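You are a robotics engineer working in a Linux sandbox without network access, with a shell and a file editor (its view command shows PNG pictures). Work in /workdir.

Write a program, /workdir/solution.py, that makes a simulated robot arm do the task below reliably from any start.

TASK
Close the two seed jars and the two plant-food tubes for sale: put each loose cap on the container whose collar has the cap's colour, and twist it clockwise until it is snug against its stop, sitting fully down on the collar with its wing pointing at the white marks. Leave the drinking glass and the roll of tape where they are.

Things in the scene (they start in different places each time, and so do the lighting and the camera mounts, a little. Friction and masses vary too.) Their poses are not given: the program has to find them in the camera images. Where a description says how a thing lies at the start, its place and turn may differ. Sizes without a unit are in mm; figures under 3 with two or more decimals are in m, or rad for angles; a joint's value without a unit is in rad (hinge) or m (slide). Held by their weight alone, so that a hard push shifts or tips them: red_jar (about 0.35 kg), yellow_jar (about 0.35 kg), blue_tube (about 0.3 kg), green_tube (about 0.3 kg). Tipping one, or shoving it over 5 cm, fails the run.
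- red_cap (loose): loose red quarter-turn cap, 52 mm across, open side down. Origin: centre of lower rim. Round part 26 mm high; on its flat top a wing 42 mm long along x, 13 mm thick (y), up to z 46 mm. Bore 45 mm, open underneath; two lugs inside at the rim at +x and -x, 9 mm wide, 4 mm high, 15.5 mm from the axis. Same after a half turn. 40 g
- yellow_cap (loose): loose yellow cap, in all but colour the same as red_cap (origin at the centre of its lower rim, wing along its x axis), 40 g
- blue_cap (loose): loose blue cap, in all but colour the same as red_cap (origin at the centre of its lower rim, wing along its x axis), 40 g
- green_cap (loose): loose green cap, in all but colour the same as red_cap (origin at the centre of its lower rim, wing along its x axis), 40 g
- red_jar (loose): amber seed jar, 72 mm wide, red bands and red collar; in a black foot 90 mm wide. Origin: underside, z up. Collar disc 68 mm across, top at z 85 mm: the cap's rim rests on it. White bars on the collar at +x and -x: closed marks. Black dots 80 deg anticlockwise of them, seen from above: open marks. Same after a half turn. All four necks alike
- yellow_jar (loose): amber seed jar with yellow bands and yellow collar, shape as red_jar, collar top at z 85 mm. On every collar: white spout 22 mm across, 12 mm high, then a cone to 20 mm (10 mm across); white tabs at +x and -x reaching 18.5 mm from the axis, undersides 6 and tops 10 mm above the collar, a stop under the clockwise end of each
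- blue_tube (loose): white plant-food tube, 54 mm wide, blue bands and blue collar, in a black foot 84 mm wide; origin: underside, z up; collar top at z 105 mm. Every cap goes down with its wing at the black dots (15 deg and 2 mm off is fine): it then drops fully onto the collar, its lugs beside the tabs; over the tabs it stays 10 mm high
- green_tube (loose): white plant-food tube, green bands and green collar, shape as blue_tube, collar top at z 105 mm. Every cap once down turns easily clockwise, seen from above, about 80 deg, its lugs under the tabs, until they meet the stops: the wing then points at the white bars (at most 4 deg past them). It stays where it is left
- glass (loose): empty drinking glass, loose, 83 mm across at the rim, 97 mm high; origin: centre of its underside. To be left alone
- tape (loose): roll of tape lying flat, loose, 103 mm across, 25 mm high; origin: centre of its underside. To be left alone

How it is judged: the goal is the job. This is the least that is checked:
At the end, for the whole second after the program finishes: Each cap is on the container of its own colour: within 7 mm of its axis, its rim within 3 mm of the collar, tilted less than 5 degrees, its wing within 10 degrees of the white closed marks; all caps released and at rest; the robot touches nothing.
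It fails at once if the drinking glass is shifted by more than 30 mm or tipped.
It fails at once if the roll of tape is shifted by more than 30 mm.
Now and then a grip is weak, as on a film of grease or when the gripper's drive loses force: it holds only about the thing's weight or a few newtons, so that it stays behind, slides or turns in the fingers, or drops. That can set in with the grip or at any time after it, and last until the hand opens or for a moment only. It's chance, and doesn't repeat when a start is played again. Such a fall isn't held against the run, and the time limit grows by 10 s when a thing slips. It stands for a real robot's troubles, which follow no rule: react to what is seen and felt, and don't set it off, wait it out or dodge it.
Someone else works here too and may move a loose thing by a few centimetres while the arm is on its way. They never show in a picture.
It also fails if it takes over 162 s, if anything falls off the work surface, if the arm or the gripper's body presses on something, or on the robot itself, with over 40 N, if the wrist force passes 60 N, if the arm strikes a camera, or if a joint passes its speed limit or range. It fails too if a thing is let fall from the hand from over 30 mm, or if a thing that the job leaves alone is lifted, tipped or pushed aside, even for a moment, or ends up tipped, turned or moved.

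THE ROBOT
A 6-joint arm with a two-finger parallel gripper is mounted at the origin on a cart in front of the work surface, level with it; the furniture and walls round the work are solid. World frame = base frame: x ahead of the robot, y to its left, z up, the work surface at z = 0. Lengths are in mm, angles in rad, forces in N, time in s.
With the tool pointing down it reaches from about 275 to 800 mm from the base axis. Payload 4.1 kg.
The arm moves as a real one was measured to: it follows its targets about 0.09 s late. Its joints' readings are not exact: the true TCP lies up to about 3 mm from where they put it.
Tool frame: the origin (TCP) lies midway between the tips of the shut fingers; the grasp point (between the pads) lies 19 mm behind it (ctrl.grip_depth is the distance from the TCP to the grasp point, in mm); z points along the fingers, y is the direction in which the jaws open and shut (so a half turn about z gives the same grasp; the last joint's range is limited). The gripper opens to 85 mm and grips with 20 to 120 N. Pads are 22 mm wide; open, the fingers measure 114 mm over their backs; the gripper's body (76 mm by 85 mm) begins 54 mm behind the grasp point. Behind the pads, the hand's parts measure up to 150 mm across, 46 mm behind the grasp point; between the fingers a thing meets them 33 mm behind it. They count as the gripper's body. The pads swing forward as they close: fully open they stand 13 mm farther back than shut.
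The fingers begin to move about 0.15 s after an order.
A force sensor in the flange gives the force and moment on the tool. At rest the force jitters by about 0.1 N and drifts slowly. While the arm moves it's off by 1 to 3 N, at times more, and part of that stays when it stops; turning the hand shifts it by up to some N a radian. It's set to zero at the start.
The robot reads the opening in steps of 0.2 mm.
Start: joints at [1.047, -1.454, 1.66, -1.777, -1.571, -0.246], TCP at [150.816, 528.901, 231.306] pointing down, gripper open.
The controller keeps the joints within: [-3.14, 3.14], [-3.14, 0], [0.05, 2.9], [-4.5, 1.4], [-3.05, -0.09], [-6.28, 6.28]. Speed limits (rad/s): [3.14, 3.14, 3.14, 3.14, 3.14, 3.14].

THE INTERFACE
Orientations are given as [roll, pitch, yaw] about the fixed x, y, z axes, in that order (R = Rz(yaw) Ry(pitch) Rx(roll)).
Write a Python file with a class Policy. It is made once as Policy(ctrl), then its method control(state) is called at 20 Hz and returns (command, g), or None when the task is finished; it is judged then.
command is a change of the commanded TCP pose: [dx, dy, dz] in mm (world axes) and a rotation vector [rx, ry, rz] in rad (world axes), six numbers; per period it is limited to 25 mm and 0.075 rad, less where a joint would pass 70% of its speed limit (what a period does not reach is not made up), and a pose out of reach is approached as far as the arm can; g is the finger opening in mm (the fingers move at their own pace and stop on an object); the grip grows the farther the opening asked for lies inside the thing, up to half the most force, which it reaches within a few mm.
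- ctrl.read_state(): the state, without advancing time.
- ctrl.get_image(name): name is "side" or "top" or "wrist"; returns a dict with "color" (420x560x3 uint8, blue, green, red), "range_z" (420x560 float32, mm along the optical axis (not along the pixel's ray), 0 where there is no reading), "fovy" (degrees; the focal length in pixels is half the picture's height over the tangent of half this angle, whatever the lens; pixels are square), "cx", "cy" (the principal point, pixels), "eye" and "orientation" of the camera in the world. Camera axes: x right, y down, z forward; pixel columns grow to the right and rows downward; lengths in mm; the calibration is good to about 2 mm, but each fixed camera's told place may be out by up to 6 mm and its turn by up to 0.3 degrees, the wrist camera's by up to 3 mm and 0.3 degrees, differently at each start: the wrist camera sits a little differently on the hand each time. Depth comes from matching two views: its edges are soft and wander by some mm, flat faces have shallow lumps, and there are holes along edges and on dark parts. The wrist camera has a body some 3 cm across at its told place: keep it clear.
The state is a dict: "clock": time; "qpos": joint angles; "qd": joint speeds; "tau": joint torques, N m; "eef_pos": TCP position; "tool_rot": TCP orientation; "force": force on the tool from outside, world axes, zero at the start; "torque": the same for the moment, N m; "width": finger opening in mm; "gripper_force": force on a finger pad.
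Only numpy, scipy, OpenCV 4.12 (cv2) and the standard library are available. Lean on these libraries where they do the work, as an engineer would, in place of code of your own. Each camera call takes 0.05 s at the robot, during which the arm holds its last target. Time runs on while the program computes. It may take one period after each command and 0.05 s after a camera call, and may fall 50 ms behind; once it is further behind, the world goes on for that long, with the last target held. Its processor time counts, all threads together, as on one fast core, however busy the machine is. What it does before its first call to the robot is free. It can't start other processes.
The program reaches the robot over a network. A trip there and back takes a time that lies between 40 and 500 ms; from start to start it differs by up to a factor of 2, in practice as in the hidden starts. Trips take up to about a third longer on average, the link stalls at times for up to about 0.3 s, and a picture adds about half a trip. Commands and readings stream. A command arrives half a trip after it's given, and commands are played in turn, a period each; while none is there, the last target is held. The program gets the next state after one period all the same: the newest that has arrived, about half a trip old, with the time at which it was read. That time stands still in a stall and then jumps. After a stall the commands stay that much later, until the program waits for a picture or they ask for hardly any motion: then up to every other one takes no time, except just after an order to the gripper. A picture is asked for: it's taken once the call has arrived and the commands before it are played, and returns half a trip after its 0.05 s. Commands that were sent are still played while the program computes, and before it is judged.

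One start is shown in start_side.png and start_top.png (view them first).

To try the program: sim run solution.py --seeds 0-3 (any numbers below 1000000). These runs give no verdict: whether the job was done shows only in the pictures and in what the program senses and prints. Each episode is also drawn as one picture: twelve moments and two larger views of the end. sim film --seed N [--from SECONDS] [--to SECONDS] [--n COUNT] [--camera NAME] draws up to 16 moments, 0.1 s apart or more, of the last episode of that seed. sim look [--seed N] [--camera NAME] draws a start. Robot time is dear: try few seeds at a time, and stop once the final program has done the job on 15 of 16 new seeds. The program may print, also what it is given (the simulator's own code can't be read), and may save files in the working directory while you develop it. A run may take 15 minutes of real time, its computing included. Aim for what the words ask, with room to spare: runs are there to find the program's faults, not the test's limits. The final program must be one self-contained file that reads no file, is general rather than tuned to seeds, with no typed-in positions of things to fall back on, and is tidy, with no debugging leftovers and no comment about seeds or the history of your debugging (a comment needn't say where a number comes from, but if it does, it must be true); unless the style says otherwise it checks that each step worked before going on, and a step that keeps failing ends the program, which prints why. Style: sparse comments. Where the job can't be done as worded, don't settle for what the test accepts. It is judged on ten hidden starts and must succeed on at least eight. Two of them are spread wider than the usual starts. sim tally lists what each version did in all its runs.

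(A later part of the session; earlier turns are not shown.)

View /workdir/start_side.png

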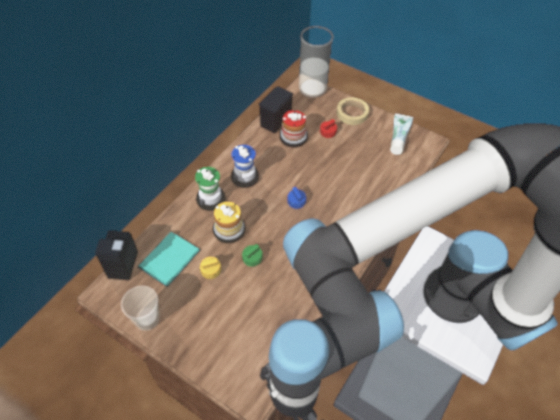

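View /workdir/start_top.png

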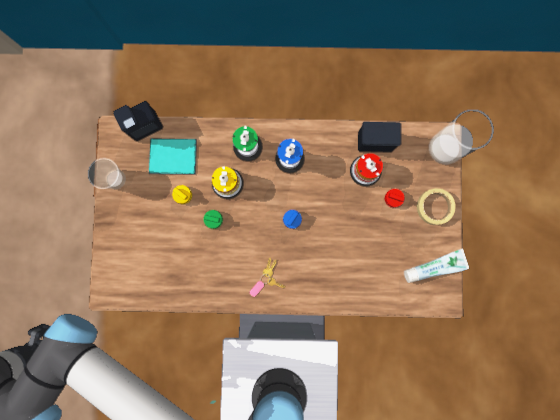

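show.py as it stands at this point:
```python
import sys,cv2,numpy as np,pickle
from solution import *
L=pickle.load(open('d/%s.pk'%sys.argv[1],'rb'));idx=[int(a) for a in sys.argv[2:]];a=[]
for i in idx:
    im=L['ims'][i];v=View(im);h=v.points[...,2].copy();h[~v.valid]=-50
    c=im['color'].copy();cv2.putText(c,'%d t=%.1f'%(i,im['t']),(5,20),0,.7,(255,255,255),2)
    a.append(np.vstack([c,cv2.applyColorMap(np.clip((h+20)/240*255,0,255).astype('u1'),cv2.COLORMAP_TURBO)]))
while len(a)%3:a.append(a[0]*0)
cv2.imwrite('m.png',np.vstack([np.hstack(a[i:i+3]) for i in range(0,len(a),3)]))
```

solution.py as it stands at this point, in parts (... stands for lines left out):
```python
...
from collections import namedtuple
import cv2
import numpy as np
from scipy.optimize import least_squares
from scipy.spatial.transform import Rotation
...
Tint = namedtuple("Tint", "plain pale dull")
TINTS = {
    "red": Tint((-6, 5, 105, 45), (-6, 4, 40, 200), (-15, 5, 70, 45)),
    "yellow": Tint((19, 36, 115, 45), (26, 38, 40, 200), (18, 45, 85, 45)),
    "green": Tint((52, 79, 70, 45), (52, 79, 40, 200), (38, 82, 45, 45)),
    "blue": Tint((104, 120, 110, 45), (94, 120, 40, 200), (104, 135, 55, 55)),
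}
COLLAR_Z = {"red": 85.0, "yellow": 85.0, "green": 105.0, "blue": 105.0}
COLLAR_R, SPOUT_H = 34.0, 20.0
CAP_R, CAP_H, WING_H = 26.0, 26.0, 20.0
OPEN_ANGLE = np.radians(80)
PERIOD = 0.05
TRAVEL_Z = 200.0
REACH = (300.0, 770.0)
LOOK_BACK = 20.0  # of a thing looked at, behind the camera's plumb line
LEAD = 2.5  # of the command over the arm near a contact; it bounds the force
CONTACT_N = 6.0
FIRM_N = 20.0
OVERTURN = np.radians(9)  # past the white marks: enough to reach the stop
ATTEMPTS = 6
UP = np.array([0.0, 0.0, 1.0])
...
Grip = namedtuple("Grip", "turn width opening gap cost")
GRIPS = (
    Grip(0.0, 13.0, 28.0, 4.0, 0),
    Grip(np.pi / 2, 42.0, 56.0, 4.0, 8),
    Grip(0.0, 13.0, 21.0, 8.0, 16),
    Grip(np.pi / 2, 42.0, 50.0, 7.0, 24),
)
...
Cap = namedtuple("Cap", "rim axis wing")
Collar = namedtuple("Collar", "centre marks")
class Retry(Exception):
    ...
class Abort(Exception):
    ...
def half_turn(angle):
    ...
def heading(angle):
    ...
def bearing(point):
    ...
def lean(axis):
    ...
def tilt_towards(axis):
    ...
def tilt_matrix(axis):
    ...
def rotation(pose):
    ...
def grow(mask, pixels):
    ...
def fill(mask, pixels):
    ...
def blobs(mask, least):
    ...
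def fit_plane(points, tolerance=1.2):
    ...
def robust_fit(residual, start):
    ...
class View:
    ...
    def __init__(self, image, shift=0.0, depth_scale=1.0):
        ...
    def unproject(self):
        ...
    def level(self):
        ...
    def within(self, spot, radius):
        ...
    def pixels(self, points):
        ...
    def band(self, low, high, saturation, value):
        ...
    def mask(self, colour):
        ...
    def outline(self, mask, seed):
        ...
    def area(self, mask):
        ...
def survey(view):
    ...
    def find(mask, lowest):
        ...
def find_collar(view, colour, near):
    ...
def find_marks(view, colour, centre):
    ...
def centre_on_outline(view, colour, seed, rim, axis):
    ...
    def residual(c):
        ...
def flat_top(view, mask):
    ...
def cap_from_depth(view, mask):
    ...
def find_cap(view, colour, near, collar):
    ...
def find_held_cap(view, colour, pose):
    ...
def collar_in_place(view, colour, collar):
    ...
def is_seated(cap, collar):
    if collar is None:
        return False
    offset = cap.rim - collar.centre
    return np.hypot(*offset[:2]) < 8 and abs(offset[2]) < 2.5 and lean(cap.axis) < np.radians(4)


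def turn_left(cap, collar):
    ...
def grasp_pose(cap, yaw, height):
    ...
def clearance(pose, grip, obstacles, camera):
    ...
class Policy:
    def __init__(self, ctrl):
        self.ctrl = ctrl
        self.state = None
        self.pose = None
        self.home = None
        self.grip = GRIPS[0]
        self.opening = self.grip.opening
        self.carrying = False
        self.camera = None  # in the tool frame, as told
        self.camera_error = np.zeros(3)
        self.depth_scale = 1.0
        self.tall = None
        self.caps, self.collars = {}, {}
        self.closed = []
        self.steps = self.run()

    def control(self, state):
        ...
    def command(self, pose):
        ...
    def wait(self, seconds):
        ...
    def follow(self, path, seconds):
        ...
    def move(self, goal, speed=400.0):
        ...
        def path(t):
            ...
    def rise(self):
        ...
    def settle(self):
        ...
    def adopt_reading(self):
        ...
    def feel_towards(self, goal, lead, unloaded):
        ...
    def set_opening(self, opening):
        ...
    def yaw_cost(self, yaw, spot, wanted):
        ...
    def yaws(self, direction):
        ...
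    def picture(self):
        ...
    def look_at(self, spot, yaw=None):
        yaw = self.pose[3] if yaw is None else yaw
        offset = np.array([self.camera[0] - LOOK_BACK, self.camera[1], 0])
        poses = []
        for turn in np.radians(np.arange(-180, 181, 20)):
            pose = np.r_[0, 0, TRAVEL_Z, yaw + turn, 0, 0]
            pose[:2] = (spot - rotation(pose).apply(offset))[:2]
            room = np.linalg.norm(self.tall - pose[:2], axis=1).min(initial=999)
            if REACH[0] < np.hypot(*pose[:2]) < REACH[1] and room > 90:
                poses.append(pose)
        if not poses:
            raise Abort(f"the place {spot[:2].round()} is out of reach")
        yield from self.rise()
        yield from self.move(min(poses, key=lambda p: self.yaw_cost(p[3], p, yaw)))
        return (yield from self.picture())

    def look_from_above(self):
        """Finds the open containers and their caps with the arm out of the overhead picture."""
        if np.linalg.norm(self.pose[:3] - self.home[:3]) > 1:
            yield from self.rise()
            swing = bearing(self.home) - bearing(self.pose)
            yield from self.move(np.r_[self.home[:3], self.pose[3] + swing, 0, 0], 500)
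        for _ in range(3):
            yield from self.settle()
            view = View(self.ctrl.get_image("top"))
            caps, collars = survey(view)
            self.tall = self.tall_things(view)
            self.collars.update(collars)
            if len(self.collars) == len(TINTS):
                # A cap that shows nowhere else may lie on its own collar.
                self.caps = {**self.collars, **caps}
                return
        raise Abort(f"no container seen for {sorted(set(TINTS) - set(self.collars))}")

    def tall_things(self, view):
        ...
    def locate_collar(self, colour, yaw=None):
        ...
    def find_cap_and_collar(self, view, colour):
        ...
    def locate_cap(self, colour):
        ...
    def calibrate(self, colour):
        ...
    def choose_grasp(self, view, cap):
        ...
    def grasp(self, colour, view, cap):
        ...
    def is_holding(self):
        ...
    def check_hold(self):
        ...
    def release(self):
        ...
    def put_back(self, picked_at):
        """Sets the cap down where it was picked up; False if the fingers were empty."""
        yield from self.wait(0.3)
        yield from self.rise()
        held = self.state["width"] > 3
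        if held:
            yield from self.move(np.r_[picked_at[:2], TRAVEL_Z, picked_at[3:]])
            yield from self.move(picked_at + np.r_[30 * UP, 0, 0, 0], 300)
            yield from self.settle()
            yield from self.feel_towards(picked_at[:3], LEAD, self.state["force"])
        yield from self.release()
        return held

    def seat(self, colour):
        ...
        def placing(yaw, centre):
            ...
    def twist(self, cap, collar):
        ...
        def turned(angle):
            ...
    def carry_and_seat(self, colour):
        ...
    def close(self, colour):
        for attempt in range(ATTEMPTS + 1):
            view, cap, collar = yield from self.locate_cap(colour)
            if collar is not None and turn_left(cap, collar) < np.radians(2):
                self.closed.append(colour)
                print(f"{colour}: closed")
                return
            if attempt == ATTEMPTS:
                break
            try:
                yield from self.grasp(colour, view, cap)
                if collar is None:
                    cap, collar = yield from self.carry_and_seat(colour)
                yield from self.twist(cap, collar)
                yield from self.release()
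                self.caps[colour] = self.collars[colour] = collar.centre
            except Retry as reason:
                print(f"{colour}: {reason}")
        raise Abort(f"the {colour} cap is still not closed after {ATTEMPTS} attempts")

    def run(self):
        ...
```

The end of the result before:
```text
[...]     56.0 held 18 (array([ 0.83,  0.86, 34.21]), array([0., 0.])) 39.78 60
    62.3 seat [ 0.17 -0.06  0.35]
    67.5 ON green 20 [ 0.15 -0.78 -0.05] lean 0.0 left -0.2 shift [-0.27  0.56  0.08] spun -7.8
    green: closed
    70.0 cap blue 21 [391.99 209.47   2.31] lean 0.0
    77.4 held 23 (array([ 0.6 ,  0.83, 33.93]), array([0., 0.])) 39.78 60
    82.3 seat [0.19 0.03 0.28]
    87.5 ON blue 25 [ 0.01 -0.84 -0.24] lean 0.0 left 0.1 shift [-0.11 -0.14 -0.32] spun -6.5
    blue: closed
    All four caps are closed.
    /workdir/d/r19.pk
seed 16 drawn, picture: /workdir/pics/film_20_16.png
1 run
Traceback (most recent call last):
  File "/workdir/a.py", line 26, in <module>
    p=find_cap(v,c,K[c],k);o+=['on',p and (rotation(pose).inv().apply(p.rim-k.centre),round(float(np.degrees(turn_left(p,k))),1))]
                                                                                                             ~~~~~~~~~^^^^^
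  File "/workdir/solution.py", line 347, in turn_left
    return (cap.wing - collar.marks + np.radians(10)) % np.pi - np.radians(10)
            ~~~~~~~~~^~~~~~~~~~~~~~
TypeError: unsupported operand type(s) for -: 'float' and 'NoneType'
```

```bash
cd /workdir; python3 show.py r17 15 16 17; python3 -c "
import pickle
print([(i['name'],round(i['t'],1)) for i in pickle.load(open('d/r17.pk','rb'))['ims']][12:])"; sim film --seed 15 --from 47.4 --to 48.9 --n 12 --camera side
```

View /workdir/m.png

```text
[('wrist', 37.4), ('wrist', 38.8), ('wrist', 42.3), ('wrist', 55.8), ('top', 59.4), ('wrist', 63.0), ('top', 66.0), ('wrist', 69.9), ('top', 73.1), ('wrist', 77.2), ('top', 80.4)]
picture: /workdir/pics/part_0_15.png
```

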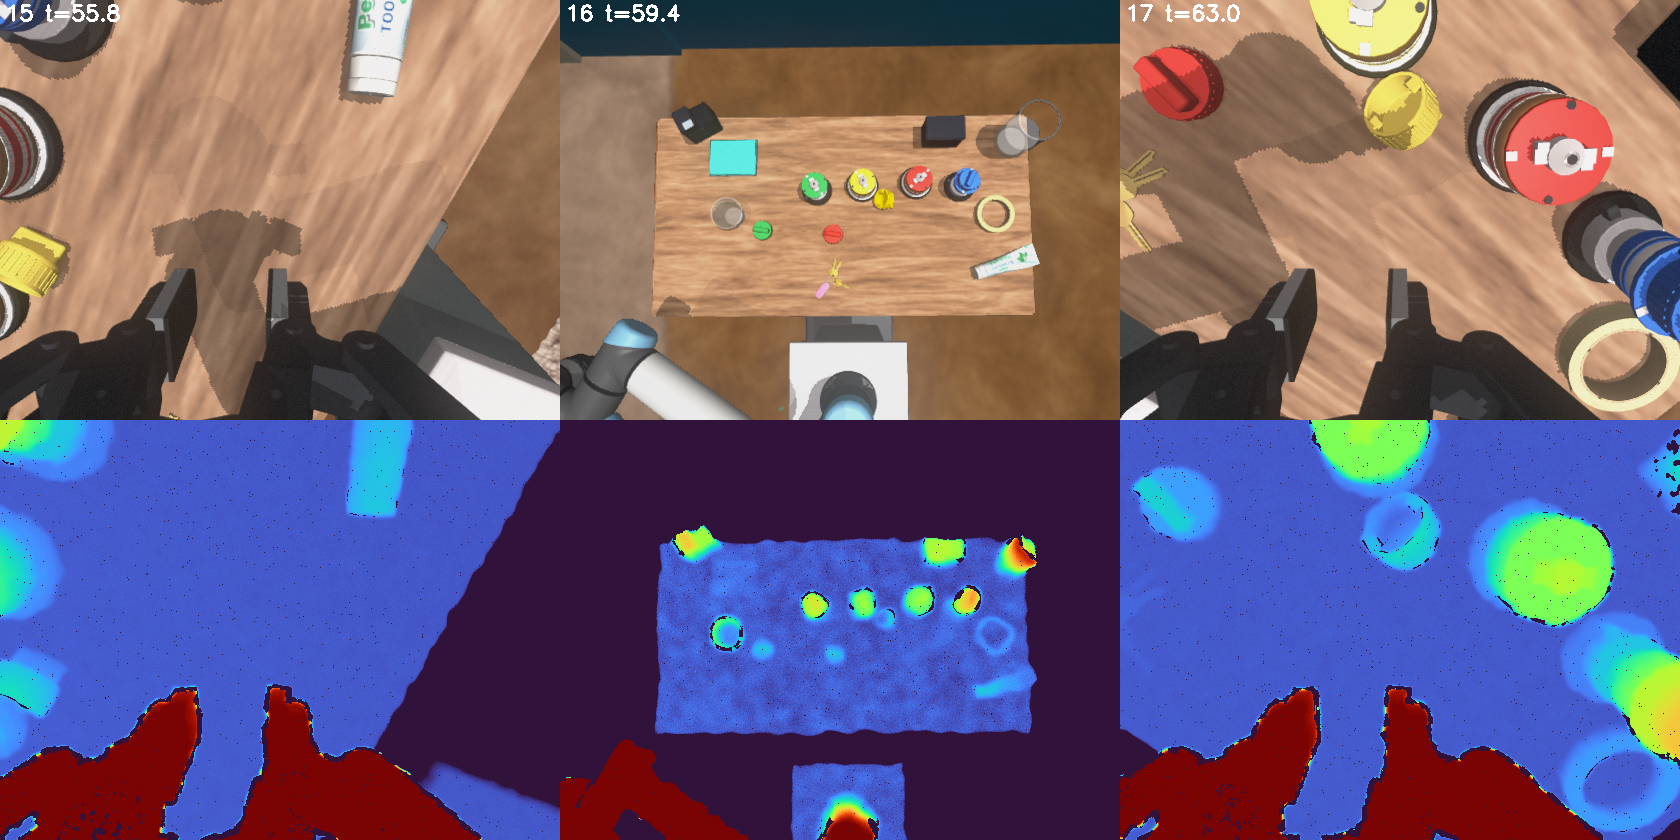

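```bash
cd /workdir; python3 - <<'E'
s=open('solution.py').read()
def R(a,b):
    global s
    assert s.count(a)==1,a
    s=s.replace(a,b)
R('''                print(f"{colour}: closed")
''','''                offset = cap.rim - collar.centre
                print(f"{colour}: closed, wing {-np.degrees(turn_left(cap, collar)):.1f} deg past the marks, "
                      f"rim {offset[2]:.1f} mm above the collar and {np.hypot(*offset[:2]):.1f} mm off its axis")
''')
R('''        yield from self.wait(0.3)
        yield from self.rise()
        held = self.state["width"] > 3
        if held:
            yield from self.move(np.r_[picked_at[:2], TRAVEL_Z, picked_at[3:]])
            yield from self.move(picked_at + np.r_[30 * UP, 0, 0, 0], 300)
            yield from self.settle()
''','''        yield from self.rise()
        yield from self.wait(0.4)
        held = self.state["width"] > 3
        if held:
            yield from self.move(np.r_[picked_at[:2], TRAVEL_Z, picked_at[3:]])
            # High enough to clear the cap, should it fall out on the way.
            yield from self.move(picked_at + np.r_[(WING_H + 10) * UP, 0, 0, 0], 300)
            yield from self.settle()
''')
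R('''            # High enough to clear the cap, should it fall out on the way.
''','')
R("        self.tall = None\n","        self.tall = np.empty((0, 2))\n")
open('solution.py','w').write(s)
E
sed -n '1,/^class Policy/p' solution.py; awk 'length>120' solution.py; wc -l solution.py
```

```text
"""Puts four quarter-turn caps on the containers of their colour and twists them shut."""
from collections import namedtuple

import cv2
import numpy as np
from scipy.optimize import least_squares
from scipy.spatial.transform import Rotation

# A band is (lowest hue, highest hue, least saturation, least value). Pale is the colour washed out
# by strong light; dull is the colour under glare, and is trusted only next to the other two.
Tint = namedtuple("Tint", "plain pale dull")
TINTS = {
    "red": Tint((-6, 5, 105, 45), (-6, 4, 40, 200), (-15, 5, 70, 45)),
    "yellow": Tint((19, 36, 115, 45), (26, 38, 40, 200), (18, 45, 85, 45)),
    "green": Tint((52, 79, 70, 45), (52, 79, 40, 200), (38, 82, 45, 45)),
    "blue": Tint((104, 120, 110, 45), (94, 120, 40, 200), (104, 135, 55, 55)),
}
COLLAR_Z = {"red": 85.0, "yellow": 85.0, "green": 105.0, "blue": 105.0}
COLLAR_R, SPOUT_H = 34.0, 20.0
CAP_R, CAP_H, WING_H = 26.0, 26.0, 20.0
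OPEN_ANGLE = np.radians(80)

PERIOD = 0.05
TRAVEL_Z = 200.0
REACH = (300.0, 770.0)
LOOK_BACK = 20.0  # of a thing looked at, behind the camera's plumb line
LEAD = 2.5  # of the command over the arm near a contact; it bounds the force
CONTACT_N = 6.0
FIRM_N = 20.0
OVERTURN = np.radians(9)  # past the white marks: enough to reach the stop
ATTEMPTS = 6
UP = np.array([0.0, 0.0, 1.0])

# turn: of the hand against the wing; width: of the wing between the pads; gap: from the fingertips
# to the cap's flat top. The first is the usual grip, the others are for caps with close neighbours.
Grip = namedtuple("Grip", "turn width opening gap cost")
GRIPS = (
    Grip(0.0, 13.0, 28.0, 4.0, 0),
    Grip(np.pi / 2, 42.0, 56.0, 4.0, 8),
    Grip(0.0, 13.0, 21.0, 8.0, 16),
    Grip(np.pi / 2, 42.0, 50.0, 7.0, 24),
)

# rim: centre of the lower rim; wing, marks: directions seen from above
Cap = namedtuple("Cap", "rim axis wing")
Collar = namedtuple("Collar", "centre marks")


class Retry(Exception):
    """A step did not work; the cap is to be found and taken afresh."""


class Abort(Exception):
    """The job cannot go on."""


def half_turn(angle):
    return (angle + np.pi / 2) % np.pi - np.pi / 2


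def heading(angle):
    return np.array([np.cos(angle), np.sin(angle), 0.0])


def bearing(point):
    return np.arctan2(point[1], point[0])


def lean(axis):
    return np.arccos(np.clip(axis[2], -1, 1))


def tilt_towards(axis):
    """The x and y of the rotation vector that takes the vertical to axis."""
    return np.cross(UP, axis)[:2] / np.sinc(lean(axis) / np.pi)


def tilt_matrix(axis):
    return Rotation.from_rotvec([*tilt_towards(axis), 0]).as_matrix()


def rotation(pose):
    """A pose is [x, y, z, yaw, tilt about x, tilt about y], with the tool pointing down."""
    return Rotation.from_rotvec([pose[4], pose[5], 0]) * Rotation.from_euler("xyz", [np.pi, 0, pose[3]])


def grow(mask, pixels):
    return cv2.dilate(mask.astype(np.uint8), np.ones((2 * pixels + 1,) * 2, np.uint8)) > 0


def fill(mask, pixels):
    """Closes the gaps up to twice this wide."""
    return ~grow(~grow(mask, pixels), pixels)


def blobs(mask, least):
    """Masks of the connected regions, the largest first."""
    _, labels, stats, _ = cv2.connectedComponentsWithStats(mask.astype(np.uint8))
    areas = stats[1:, cv2.CC_STAT_AREA]
    return [labels == i + 1 for i in np.argsort(-areas) if areas[i] >= least]


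def fit_plane(points, tolerance=1.2):
    """Point and upward normal of the plane that holds the most points."""
    rng = np.random.default_rng(0)
    points = points.astype(float)
    sample = points[:: max(1, len(points) // 500)]
    a, b, c = sample[rng.integers(len(sample), size=(3, 150))]
    normals = np.cross(b - a, c - a)
    normals /= np.linalg.norm(normals, axis=1, keepdims=True) + 1e-9
    votes = (np.abs(sample @ normals.T - (a * normals).sum(1)) < tolerance).sum(0)
    best = np.argmax(votes * normals.any(1))
    origin, normal = a[best], normals[best]
    for _ in range(3):
        inliers = points[np.abs((points - origin) @ normal) < tolerance]
        origin = inliers.mean(0)
        normal = np.linalg.eigh(np.cov(inliers.T))[1][:, 0]
    return origin, normal * np.sign(normal[2])


def robust_fit(residual, start):
    """The fitted values and the share of the residuals that are within 1 mm."""
    for scale in (2.0, 0.4):
        fit = least_squares(residual, start, loss="cauchy", f_scale=scale, max_nfev=25)
        start = fit.x
    return fit.x, np.mean(np.abs(fit.fun) < 1.0)


class View:
    """A picture with its rays and points in the world frame."""

    def __init__(self, image, shift=0.0, depth_scale=1.0):
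        self.hsv = cv2.cvtColor(image["color"], cv2.COLOR_BGR2HSV)
        self.depth = image["range_z"] * np.float32(depth_scale)
        self.valid = self.depth > 0
        self.focal = len(self.depth) / 2 / np.tan(np.radians(image["fovy"]) / 2)
        self.principal = np.array([image["cx"], image["cy"]])
        self.eye = np.asarray(image["eye"]) + shift
        self.frame = Rotation.from_euler("xyz", image["orientation"]).as_matrix()
        self.table = 0.0
        self.unproject()

    def unproject(self):
        rows, cols = self.depth.shape
        u = (np.arange(cols) - self.principal[0]) / self.focal
        v = (np.arange(rows) - self.principal[1]) / self.focal
        right, down, forward = self.frame.T
        self.rays = np.float32(u[:, None] * right) + np.float32(v[:, None, None] * down + forward)
        self.points = np.float32(self.eye) + self.rays * self.depth[..., None]

    def level(self):
        """Corrects the camera's turn so that the work surface is horizontal."""
        points = self.points[::4, ::4][self.valid[::4, ::4]]
        points = points[np.abs(points[:, 2]) < 9]
        if len(points) > 1500:
            origin, normal = fit_plane(points)
            self.table = self.eye[2] - (self.eye - origin) @ normal
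            self.frame = tilt_matrix(normal).T @ self.frame
            self.unproject()
        return self

    def within(self, spot, radius):
        return np.hypot(self.points[..., 0] - spot[0], self.points[..., 1] - spot[1]) < radius

    def pixels(self, points):
        local = (points - self.eye) @ self.frame
        return (local[..., :2] / local[..., 2:] * self.focal + self.principal).astype(np.float32)

    def band(self, low, high, saturation, value):
        hue = (self.hsv[..., 0].astype(np.int16) + 20) % 180 - 20
        return (hue >= low) & (hue <= high) & (self.hsv[..., 1] > saturation) & (self.hsv[..., 2] > value)

    def mask(self, colour):
        return self.band(*TINTS[colour].plain) | self.band(*TINTS[colour].pale)

    def outline(self, mask, seed):
        """Rays along the mask's edge round seed, less what the fingers or the picture's border cut off."""
        bounds = grow(seed, 8)
        region = mask & bounds
        contours = cv2.findContours(region.astype(np.uint8), cv2.RETR_EXTERNAL, cv2.CHAIN_APPROX_NONE)[0]
        u, v = max(contours, key=len)[:, 0].T
        nearer = self.valid & ~region & (self.depth < np.median(self.depth[seed]) - 8)
        hidden = grow(nearer, 6) | grow(~bounds, 1)
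        hidden[[0, -1]] = hidden[:, [0, -1]] = True
        return self.rays[v, u][~hidden[v, u]]

    def area(self, mask):
        return ((self.depth[mask] / self.focal) ** 2).sum()


def survey(view):
    """Rough places of the caps and the collars in the overhead picture."""
    heights = view.points[..., 2]

    def find(mask, lowest):
        for blob in blobs(mask, 80):
            if (blob & view.valid).sum() > 40:
                height = np.percentile(heights[blob & view.valid], 70)
                ray = view.rays[blob].mean(0)
                spot = view.eye + ray * (height - view.eye[2]) / ray[2]
                if lowest < height < 170 and view.area(blob) < 7000 and 200 < np.hypot(*spot[:2]) < 850:
                    return blob, spot
        return None, None

    caps, collars = {}, {}
    for colour, top in COLLAR_Z.items():
        mask = view.mask(colour) & (view.hsv[..., 1] > 90)
        blob, spot = find(fill(mask & (~view.valid | (heights > top - 35)), 2), top - 25)
        if blob is not None:
            collars[colour] = np.r_[spot[:2], top]
            mask &= ~grow(blob, 3)
        blob, spot = find(~fill(~mask, 2), 12)
        if blob is not None:
            caps[colour] = spot
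    return caps, collars


def find_collar(view, colour, near):
    """The collar near this place; its marks are None if it shows too poorly."""
    level = np.abs(view.points[..., 2] - COLLAR_Z[colour]) < 9
    seed = view.mask(colour) & view.valid & level & view.within(near, 100)
    seed &= sum(blobs(grow(seed, 4), 600)[:1]) > 0
    if view.area(seed) < 150:
        return None
    height = np.median(view.points[seed][:, 2])
    centre = np.r_[cv2.minEnclosingCircle(view.points[seed][:, :2].copy())[0], height]
    covered = view.valid & view.within(centre, COLLAR_R) & (view.points[..., 2] > height)
    rays = view.outline(view.mask(colour), seed | covered)
    if len(rays) < 100:
        return Collar(centre, None)
    edge = (view.eye + rays * ((height - view.eye[2]) / rays[:, 2:]))[:, :2]
    circle, share = robust_fit(lambda c: np.linalg.norm(edge - c[:2], axis=1) - c[2], np.r_[centre[:2], COLLAR_R])
    if share < 0.4 or abs(circle[2] - COLLAR_R) > 2:
        return Collar(centre, None)
    centre[:2] = circle[:2]
    return Collar(centre, find_marks(view, colour, centre))


def find_marks(view, colour, centre):
    """Direction of the two white bars, from the strip of the collar that a cap leaves free."""
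    angles = np.radians(np.arange(0, 360, 0.5))
    circle = np.c_[np.cos(angles), np.sin(angles), np.zeros(len(angles))]
    ring = view.pixels(centre + np.linspace(29.5, 32.5, 7)[:, None, None] * circle)
    marked = cv2.remap(np.uint8(~view.mask(colour)), ring, None, cv2.INTER_NEAREST)
    light = cv2.remap(view.hsv, ring, None, cv2.INTER_NEAREST)[..., 2] / 255
    offsets = half_turn(angles - angles[:360, None])
    bars = (np.abs(offsets) < np.radians(6)) @ (marked * light).mean(0)
    dots = (np.abs(offsets - OPEN_ANGLE) < np.radians(6)) @ (marked * (1 - light)).mean(0)
    best = np.argmax(bars + dots)
    if bars[best] < 6:
        return None
    middles = []
    for side in (1, -1):
        weight = marked.mean(0) * (side * np.cos(angles - angles[best]) > np.cos(np.radians(10)))
        if weight.sum() > 2:
            middles.append(np.average(offsets[best], weights=weight))
    return angles[best] + np.mean(middles)


def centre_on_outline(view, colour, seed, rim, axis):
    """Slides a cap across its axis until it fills its outline; leaves it be if the outline fits badly."""
    rays = view.outline(view.mask(colour) | view.band(*TINTS[colour].dull), seed)
    if len(rays) < 60:
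        return rim
    frame = tilt_matrix(axis)
    eye, rays = (view.eye - rim) @ frame, rays @ frame
    low, high = (eye[:2] + rays[:, :2] * (z - eye[2]) / rays[:, 2:] for z in (0.0, CAP_H))
    along = high - low

    def residual(c):
        t = np.clip(((c - low) * along).sum(1) / ((along ** 2).sum(1) + 1e-9), 0, 1)
        return np.linalg.norm(low + t[:, None] * along - c, axis=1) - (CAP_R - 0.7)

    xy, share = robust_fit(residual, np.zeros(2))
    return rim + frame[:, :2] @ xy if share > 0.6 else rim


def flat_top(view, mask):
    """Point and normal of the largest plane in mask, fitted clear of its soft edges."""
    origin, normal = fit_plane(view.points[mask])
    inner = ~grow(~fill(mask & (np.abs((view.points - origin) @ normal) < 1.5), 1), 3) & mask
    if inner.sum() > 300:
        origin, normal = fit_plane(view.points[inner], 2.0)
    return origin, UP if lean(normal) < np.radians(2.5) else normal


def cap_from_depth(view, mask):
    """The cap that these pixels show, or None unless they show a flat top with a wing on it."""
    top, axis = flat_top(view, mask)
    rise = (view.points - top) @ axis
    wing = mask & (np.abs(rise - WING_H) < 3)
    if view.area(mask & (np.abs(rise) < 1.5)) < 500 or not 200 < view.area(wing) < 900:
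        return None
    middle = view.points[wing].mean(0, dtype=float)
    direction = np.linalg.eigh(np.cov(view.points[wing].T))[1][:, 2]
    return Cap(middle - axis * ((middle - top) @ axis + CAP_H), axis, bearing(direction))


def find_cap(view, colour, near, collar):
    """A cap that stands free, wing up; collar is its own container's, if that is in the picture."""
    points = view.points
    seed = view.mask(colour) & view.valid & view.within(near, 100) & (points[..., 2] > 16)
    on_collar = False
    if collar is not None:
        over = view.within(collar.centre, COLLAR_R + 8)
        raised = seed & over & (points[..., 2] > collar.centre[2] + 12)
        on_collar = raised.sum() > 1000
        seed = raised if on_collar else seed & ~over
    for blob in blobs(seed, 1000):
        cap = cap_from_depth(view, blob)
        if cap is not None:
            return cap if on_collar else cap._replace(rim=centre_on_outline(view, colour, blob, cap.rim, cap.axis))
    return None


def find_held_cap(view, colour, pose):
    """The cap between the fingers, or None if it cannot be made out or hangs too crooked."""
    local = (view.points - pose[:3]) @ rotation(pose).as_matrix()
    near = view.valid & (np.abs(local - [0, 0, 8]).max(2) < 40)
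    seed = near & view.mask(colour)
    flat = seed & (local[..., 2] > -6)
    if flat.sum() < 1000:
        return None
    top, axis = flat_top(view, flat)
    if lean(axis) > np.radians(25):
        return None
    rim = pose[:3] - axis * ((pose[:3] - top) @ axis + CAP_H)
    body = seed | near & (local[..., 2] > 5)
    return Cap(centre_on_outline(view, colour, body, rim, axis), axis, None)


def collar_in_place(view, colour, collar):
    """Whether the part of the collar that shows beside the held cap is where it was."""
    top = view.mask(colour) & view.valid & (np.abs(view.points[..., 2] - collar.centre[2]) < 2)
    return top.sum() > 300 and view.within(collar.centre, COLLAR_R + 3)[top].mean() > 0.9


def is_seated(cap, collar):
    if collar is None:
        return False
    offset = cap.rim - collar.centre
    return np.hypot(*offset[:2]) < 8 and abs(offset[2]) < 2.5 and lean(cap.axis) < np.radians(4)


def turn_left(cap, collar):
    """How far a seated cap still has to turn clockwise to point at the white marks."""
    return (cap.wing - collar.marks + np.radians(10)) % np.pi - np.radians(10)


def grasp_pose(cap, yaw, height):
    return np.r_[cap.rim + cap.axis * (CAP_H + height), yaw, tilt_towards(cap.axis)]


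def clearance(pose, grip, obstacles, camera):
    """Least sideways distance from the open hand and its camera to the obstacle points."""
    x, y, z = ((obstacles - pose[:3]) @ rotation(pose).as_matrix()).T
    back = 5 - z
    half = grip.opening / 2
    half_y = np.interp(back, [0, 35, 50, 90], [half + 12, half + 20, half + 33, 62 + 0.3 * half])
    half_x = np.interp(back, [70, 80], [18, 38])
    hand = np.hypot(np.maximum(np.abs(x) - half_x, 0), np.maximum(np.abs(y) - half_y, 0))
    lens = np.hypot(x - camera[0], y - camera[1]) - 25
    return min(hand[back > 0].min(initial=99), lens[back > -camera[2] - 30].min(initial=99))


class Policy:
751 solution.py
```

```bash
cd /workdir; python3 - <<'E'
s=open('solution.py').read()
a='''    seed &= sum(blobs(grow(seed, 4), 600)[:1]) > 0
    if view.area(seed) < 150:
        return None
'''
assert a in s
s=s.replace(a,'''    patches = blobs(grow(seed, 4), 600)
    if not patches or view.area(seed & patches[0]) < 150:
        return None
    seed &= patches[0]
''')
open('solution.py','w').write(s)
E
sim run solution.py --seeds 100-107
```

```text
seed 100: ran (88.25 s, 0.05 s of it while the program computed)
  peaks (forces smoothed over 0.04 s; joint_speed as a share of its limit): {'wrist_N': 15.92, 'joint_speed': 0.47}
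  printed:
    yellow: closed, wing 1.6 deg past the marks, rim 0.2 mm above the collar and 1.6 mm off its axis
    red: closed, wing 1.7 deg past the marks, rim 0.2 mm above the collar and 0.4 mm off its axis
    green: closed, wing 0.3 deg past the marks, rim 0.2 mm above the collar and 1.8 mm off its axis
    blue: closed, wing 1.9 deg past the marks, rim 0.0 mm above the collar and 2.1 mm off its axis
    All four caps are closed.
seed 101: ran (91.92 s)
  peaks (forces smoothed over 0.04 s; joint_speed as a share of its limit): {'wrist_N': 12.72, 'joint_speed': 0.5}
  printed:
    yellow: closed, wing 2.2 deg past the marks, rim 0.1 mm above the collar and 0.3 mm off its axis
    blue: closed, wing 1.5 deg past the marks, rim 0.1 mm above the collar and 0.2 mm off its axis
    green: closed, wing 2.0 deg past the marks, rim 0.0 mm above the collar and 0.3 mm off its axis
    red: closed, wing 1.6 deg past the marks, rim 0.2 mm above the collar and 0.5 mm off its axis
    All four caps are closed.
seed 102: ran (91.67 s)
  peaks (forces smoothed over 0.04 s; joint_speed as a share of its limit): {'wrist_N': 13.0, 'joint_speed': 0.48}; upsets: ['red_cap was moved 26 mm at 9.9 s']
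  printed:
    yellow: closed, wing 2.2 deg past the marks, rim -0.1 mm above the collar and 1.2 mm off its axis
    blue: closed, wing 2.1 deg past the marks, rim -0.1 mm above the collar and 0.8 mm off its axis
    red: closed, wing 1.6 deg past the marks, rim -0.1 mm above the collar and 0.9 mm off its axis
    green: closed, wing 2.8 deg past the marks, rim -0.2 mm above the collar and 1.7 mm off its axis
    All four caps are closed.
seed 103: ran (92.99 s)
  peaks (forces smoothed over 0.04 s; joint_speed as a share of its limit): {'wrist_N': 13.1, 'joint_speed': 0.47}; upsets: ['red_cap was moved 18 mm at 9.8 s']
  printed:
    green: closed, wing 0.9 deg past the marks, rim -0.1 mm above the collar and 1.6 mm off its axis
    red: closed, wing 0.4 deg past the marks, rim 0.0 mm above the collar and 0.5 mm off its axis
    yellow: closed, wing 0.9 deg past the marks, rim -0.0 mm above the collar and 0.5 mm off its axis
    blue: closed, wing 1.2 deg past the marks, rim 0.0 mm above the collar and 2.0 mm off its axis
    All four caps are closed.
seed 104: ran (88.27 s, 0.06 s of it while the program computed)
  peaks (forces smoothed over 0.04 s; joint_speed as a share of its limit): {'wrist_N': 12.92, 'joint_speed': 0.48}
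  printed:
    green: closed, wing 1.5 deg past the marks, rim 0.1 mm above the collar and 1.2 mm off its axis
    blue: closed, wing 0.8 deg past the marks, rim 0.1 mm above the collar and 1.4 mm off its axis
    red: closed, wing 1.4 deg past the marks, rim 0.1 mm above the collar and 0.2 mm off its axis
    yellow: closed, wing 1.9 deg past the marks, rim 0.0 mm above the collar and 0.7 mm off its axis
    All four caps are closed.
seed 105: ran (91.16 s)
  peaks (forces smoothed over 0.04 s; joint_speed as a share of its limit): {'wrist_N': 13.15, 'joint_speed': 0.47}; upsets: ['red_cap was moved 29 mm at 30.3 s']
  printed:
    yellow: closed, wing 0.6 deg past the marks, rim 0.2 mm above the collar and 0.8 mm off its axis
    green: closed, wing 0.5 deg past the marks, rim 0.2 mm above the collar and 1.3 mm off its axis
    red: closed, wing 1.1 deg past the marks, rim 0.0 mm above the collar and 1.1 mm off its axis
    blue: closed, wing 0.6 deg past the marks, rim 0.0 mm above the collar and 1.3 mm off its axis
    All four caps are closed.
seed 106: ran (102.04 s)
  peaks (forces smoothed over 0.04 s; joint_speed as a share of its limit): {'wrist_N': 13.44, 'joint_speed': 0.47}
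  printed:
    green: closed, wing 3.0 deg past the marks, rim 0.0 mm above the collar and 1.7 mm off its axis
    red: closed, wing 2.1 deg past the marks, rim 0.1 mm above the collar and 0.9 mm off its axis
    blue: closed, wing 2.2 deg past the marks, rim 0.1 mm above the collar and 1.4 mm off its axis
    yellow: the cap has slipped
    yellow: closed, wing 1.5 deg past the marks, rim 0.2 mm above the collar and 0.6 mm off its axis
    All four caps are closed.
seed 107: ran (99.17 s, 0.07 s of it while the program computed)
  peaks (forces smoothed over 0.04 s; joint_speed as a share of its limit): {'wrist_N': 17.38, 'joint_speed': 0.47}
  printed:
    yellow: closed, wing 1.2 deg past the marks, rim -0.2 mm above the collar and 1.2 mm off its axis
    blue: closed, wing 1.7 deg past the marks, rim -0.2 mm above the collar and 1.9 mm off its axis
    green: the cap has slipped
    green: closed, wing 0.9 deg past the marks, rim -0.2 mm above the collar and 1.3 mm off its axis
    red: closed, wing 0.6 deg past the marks, rim -0.1 mm above the collar and 2.0 mm off its axis
    All four caps are closed.
seed 100 drawn, picture: /workdir/pics/film_28_100.png
seed 101 drawn, picture: /workdir/pics/film_28_101.png
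seed 102 drawn, picture: /workdir/pics/film_28_102.png
seed 103 drawn, picture: /workdir/pics/film_28_103.png
seed 104 drawn, picture: /workdir/pics/film_28_104.png
seed 105 drawn, picture: /workdir/pics/film_28_105.png
seed 106 drawn, picture: /workdir/pics/film_28_106.png
seed 107 drawn, picture: /workdir/pics/film_28_107.png
8 run
```

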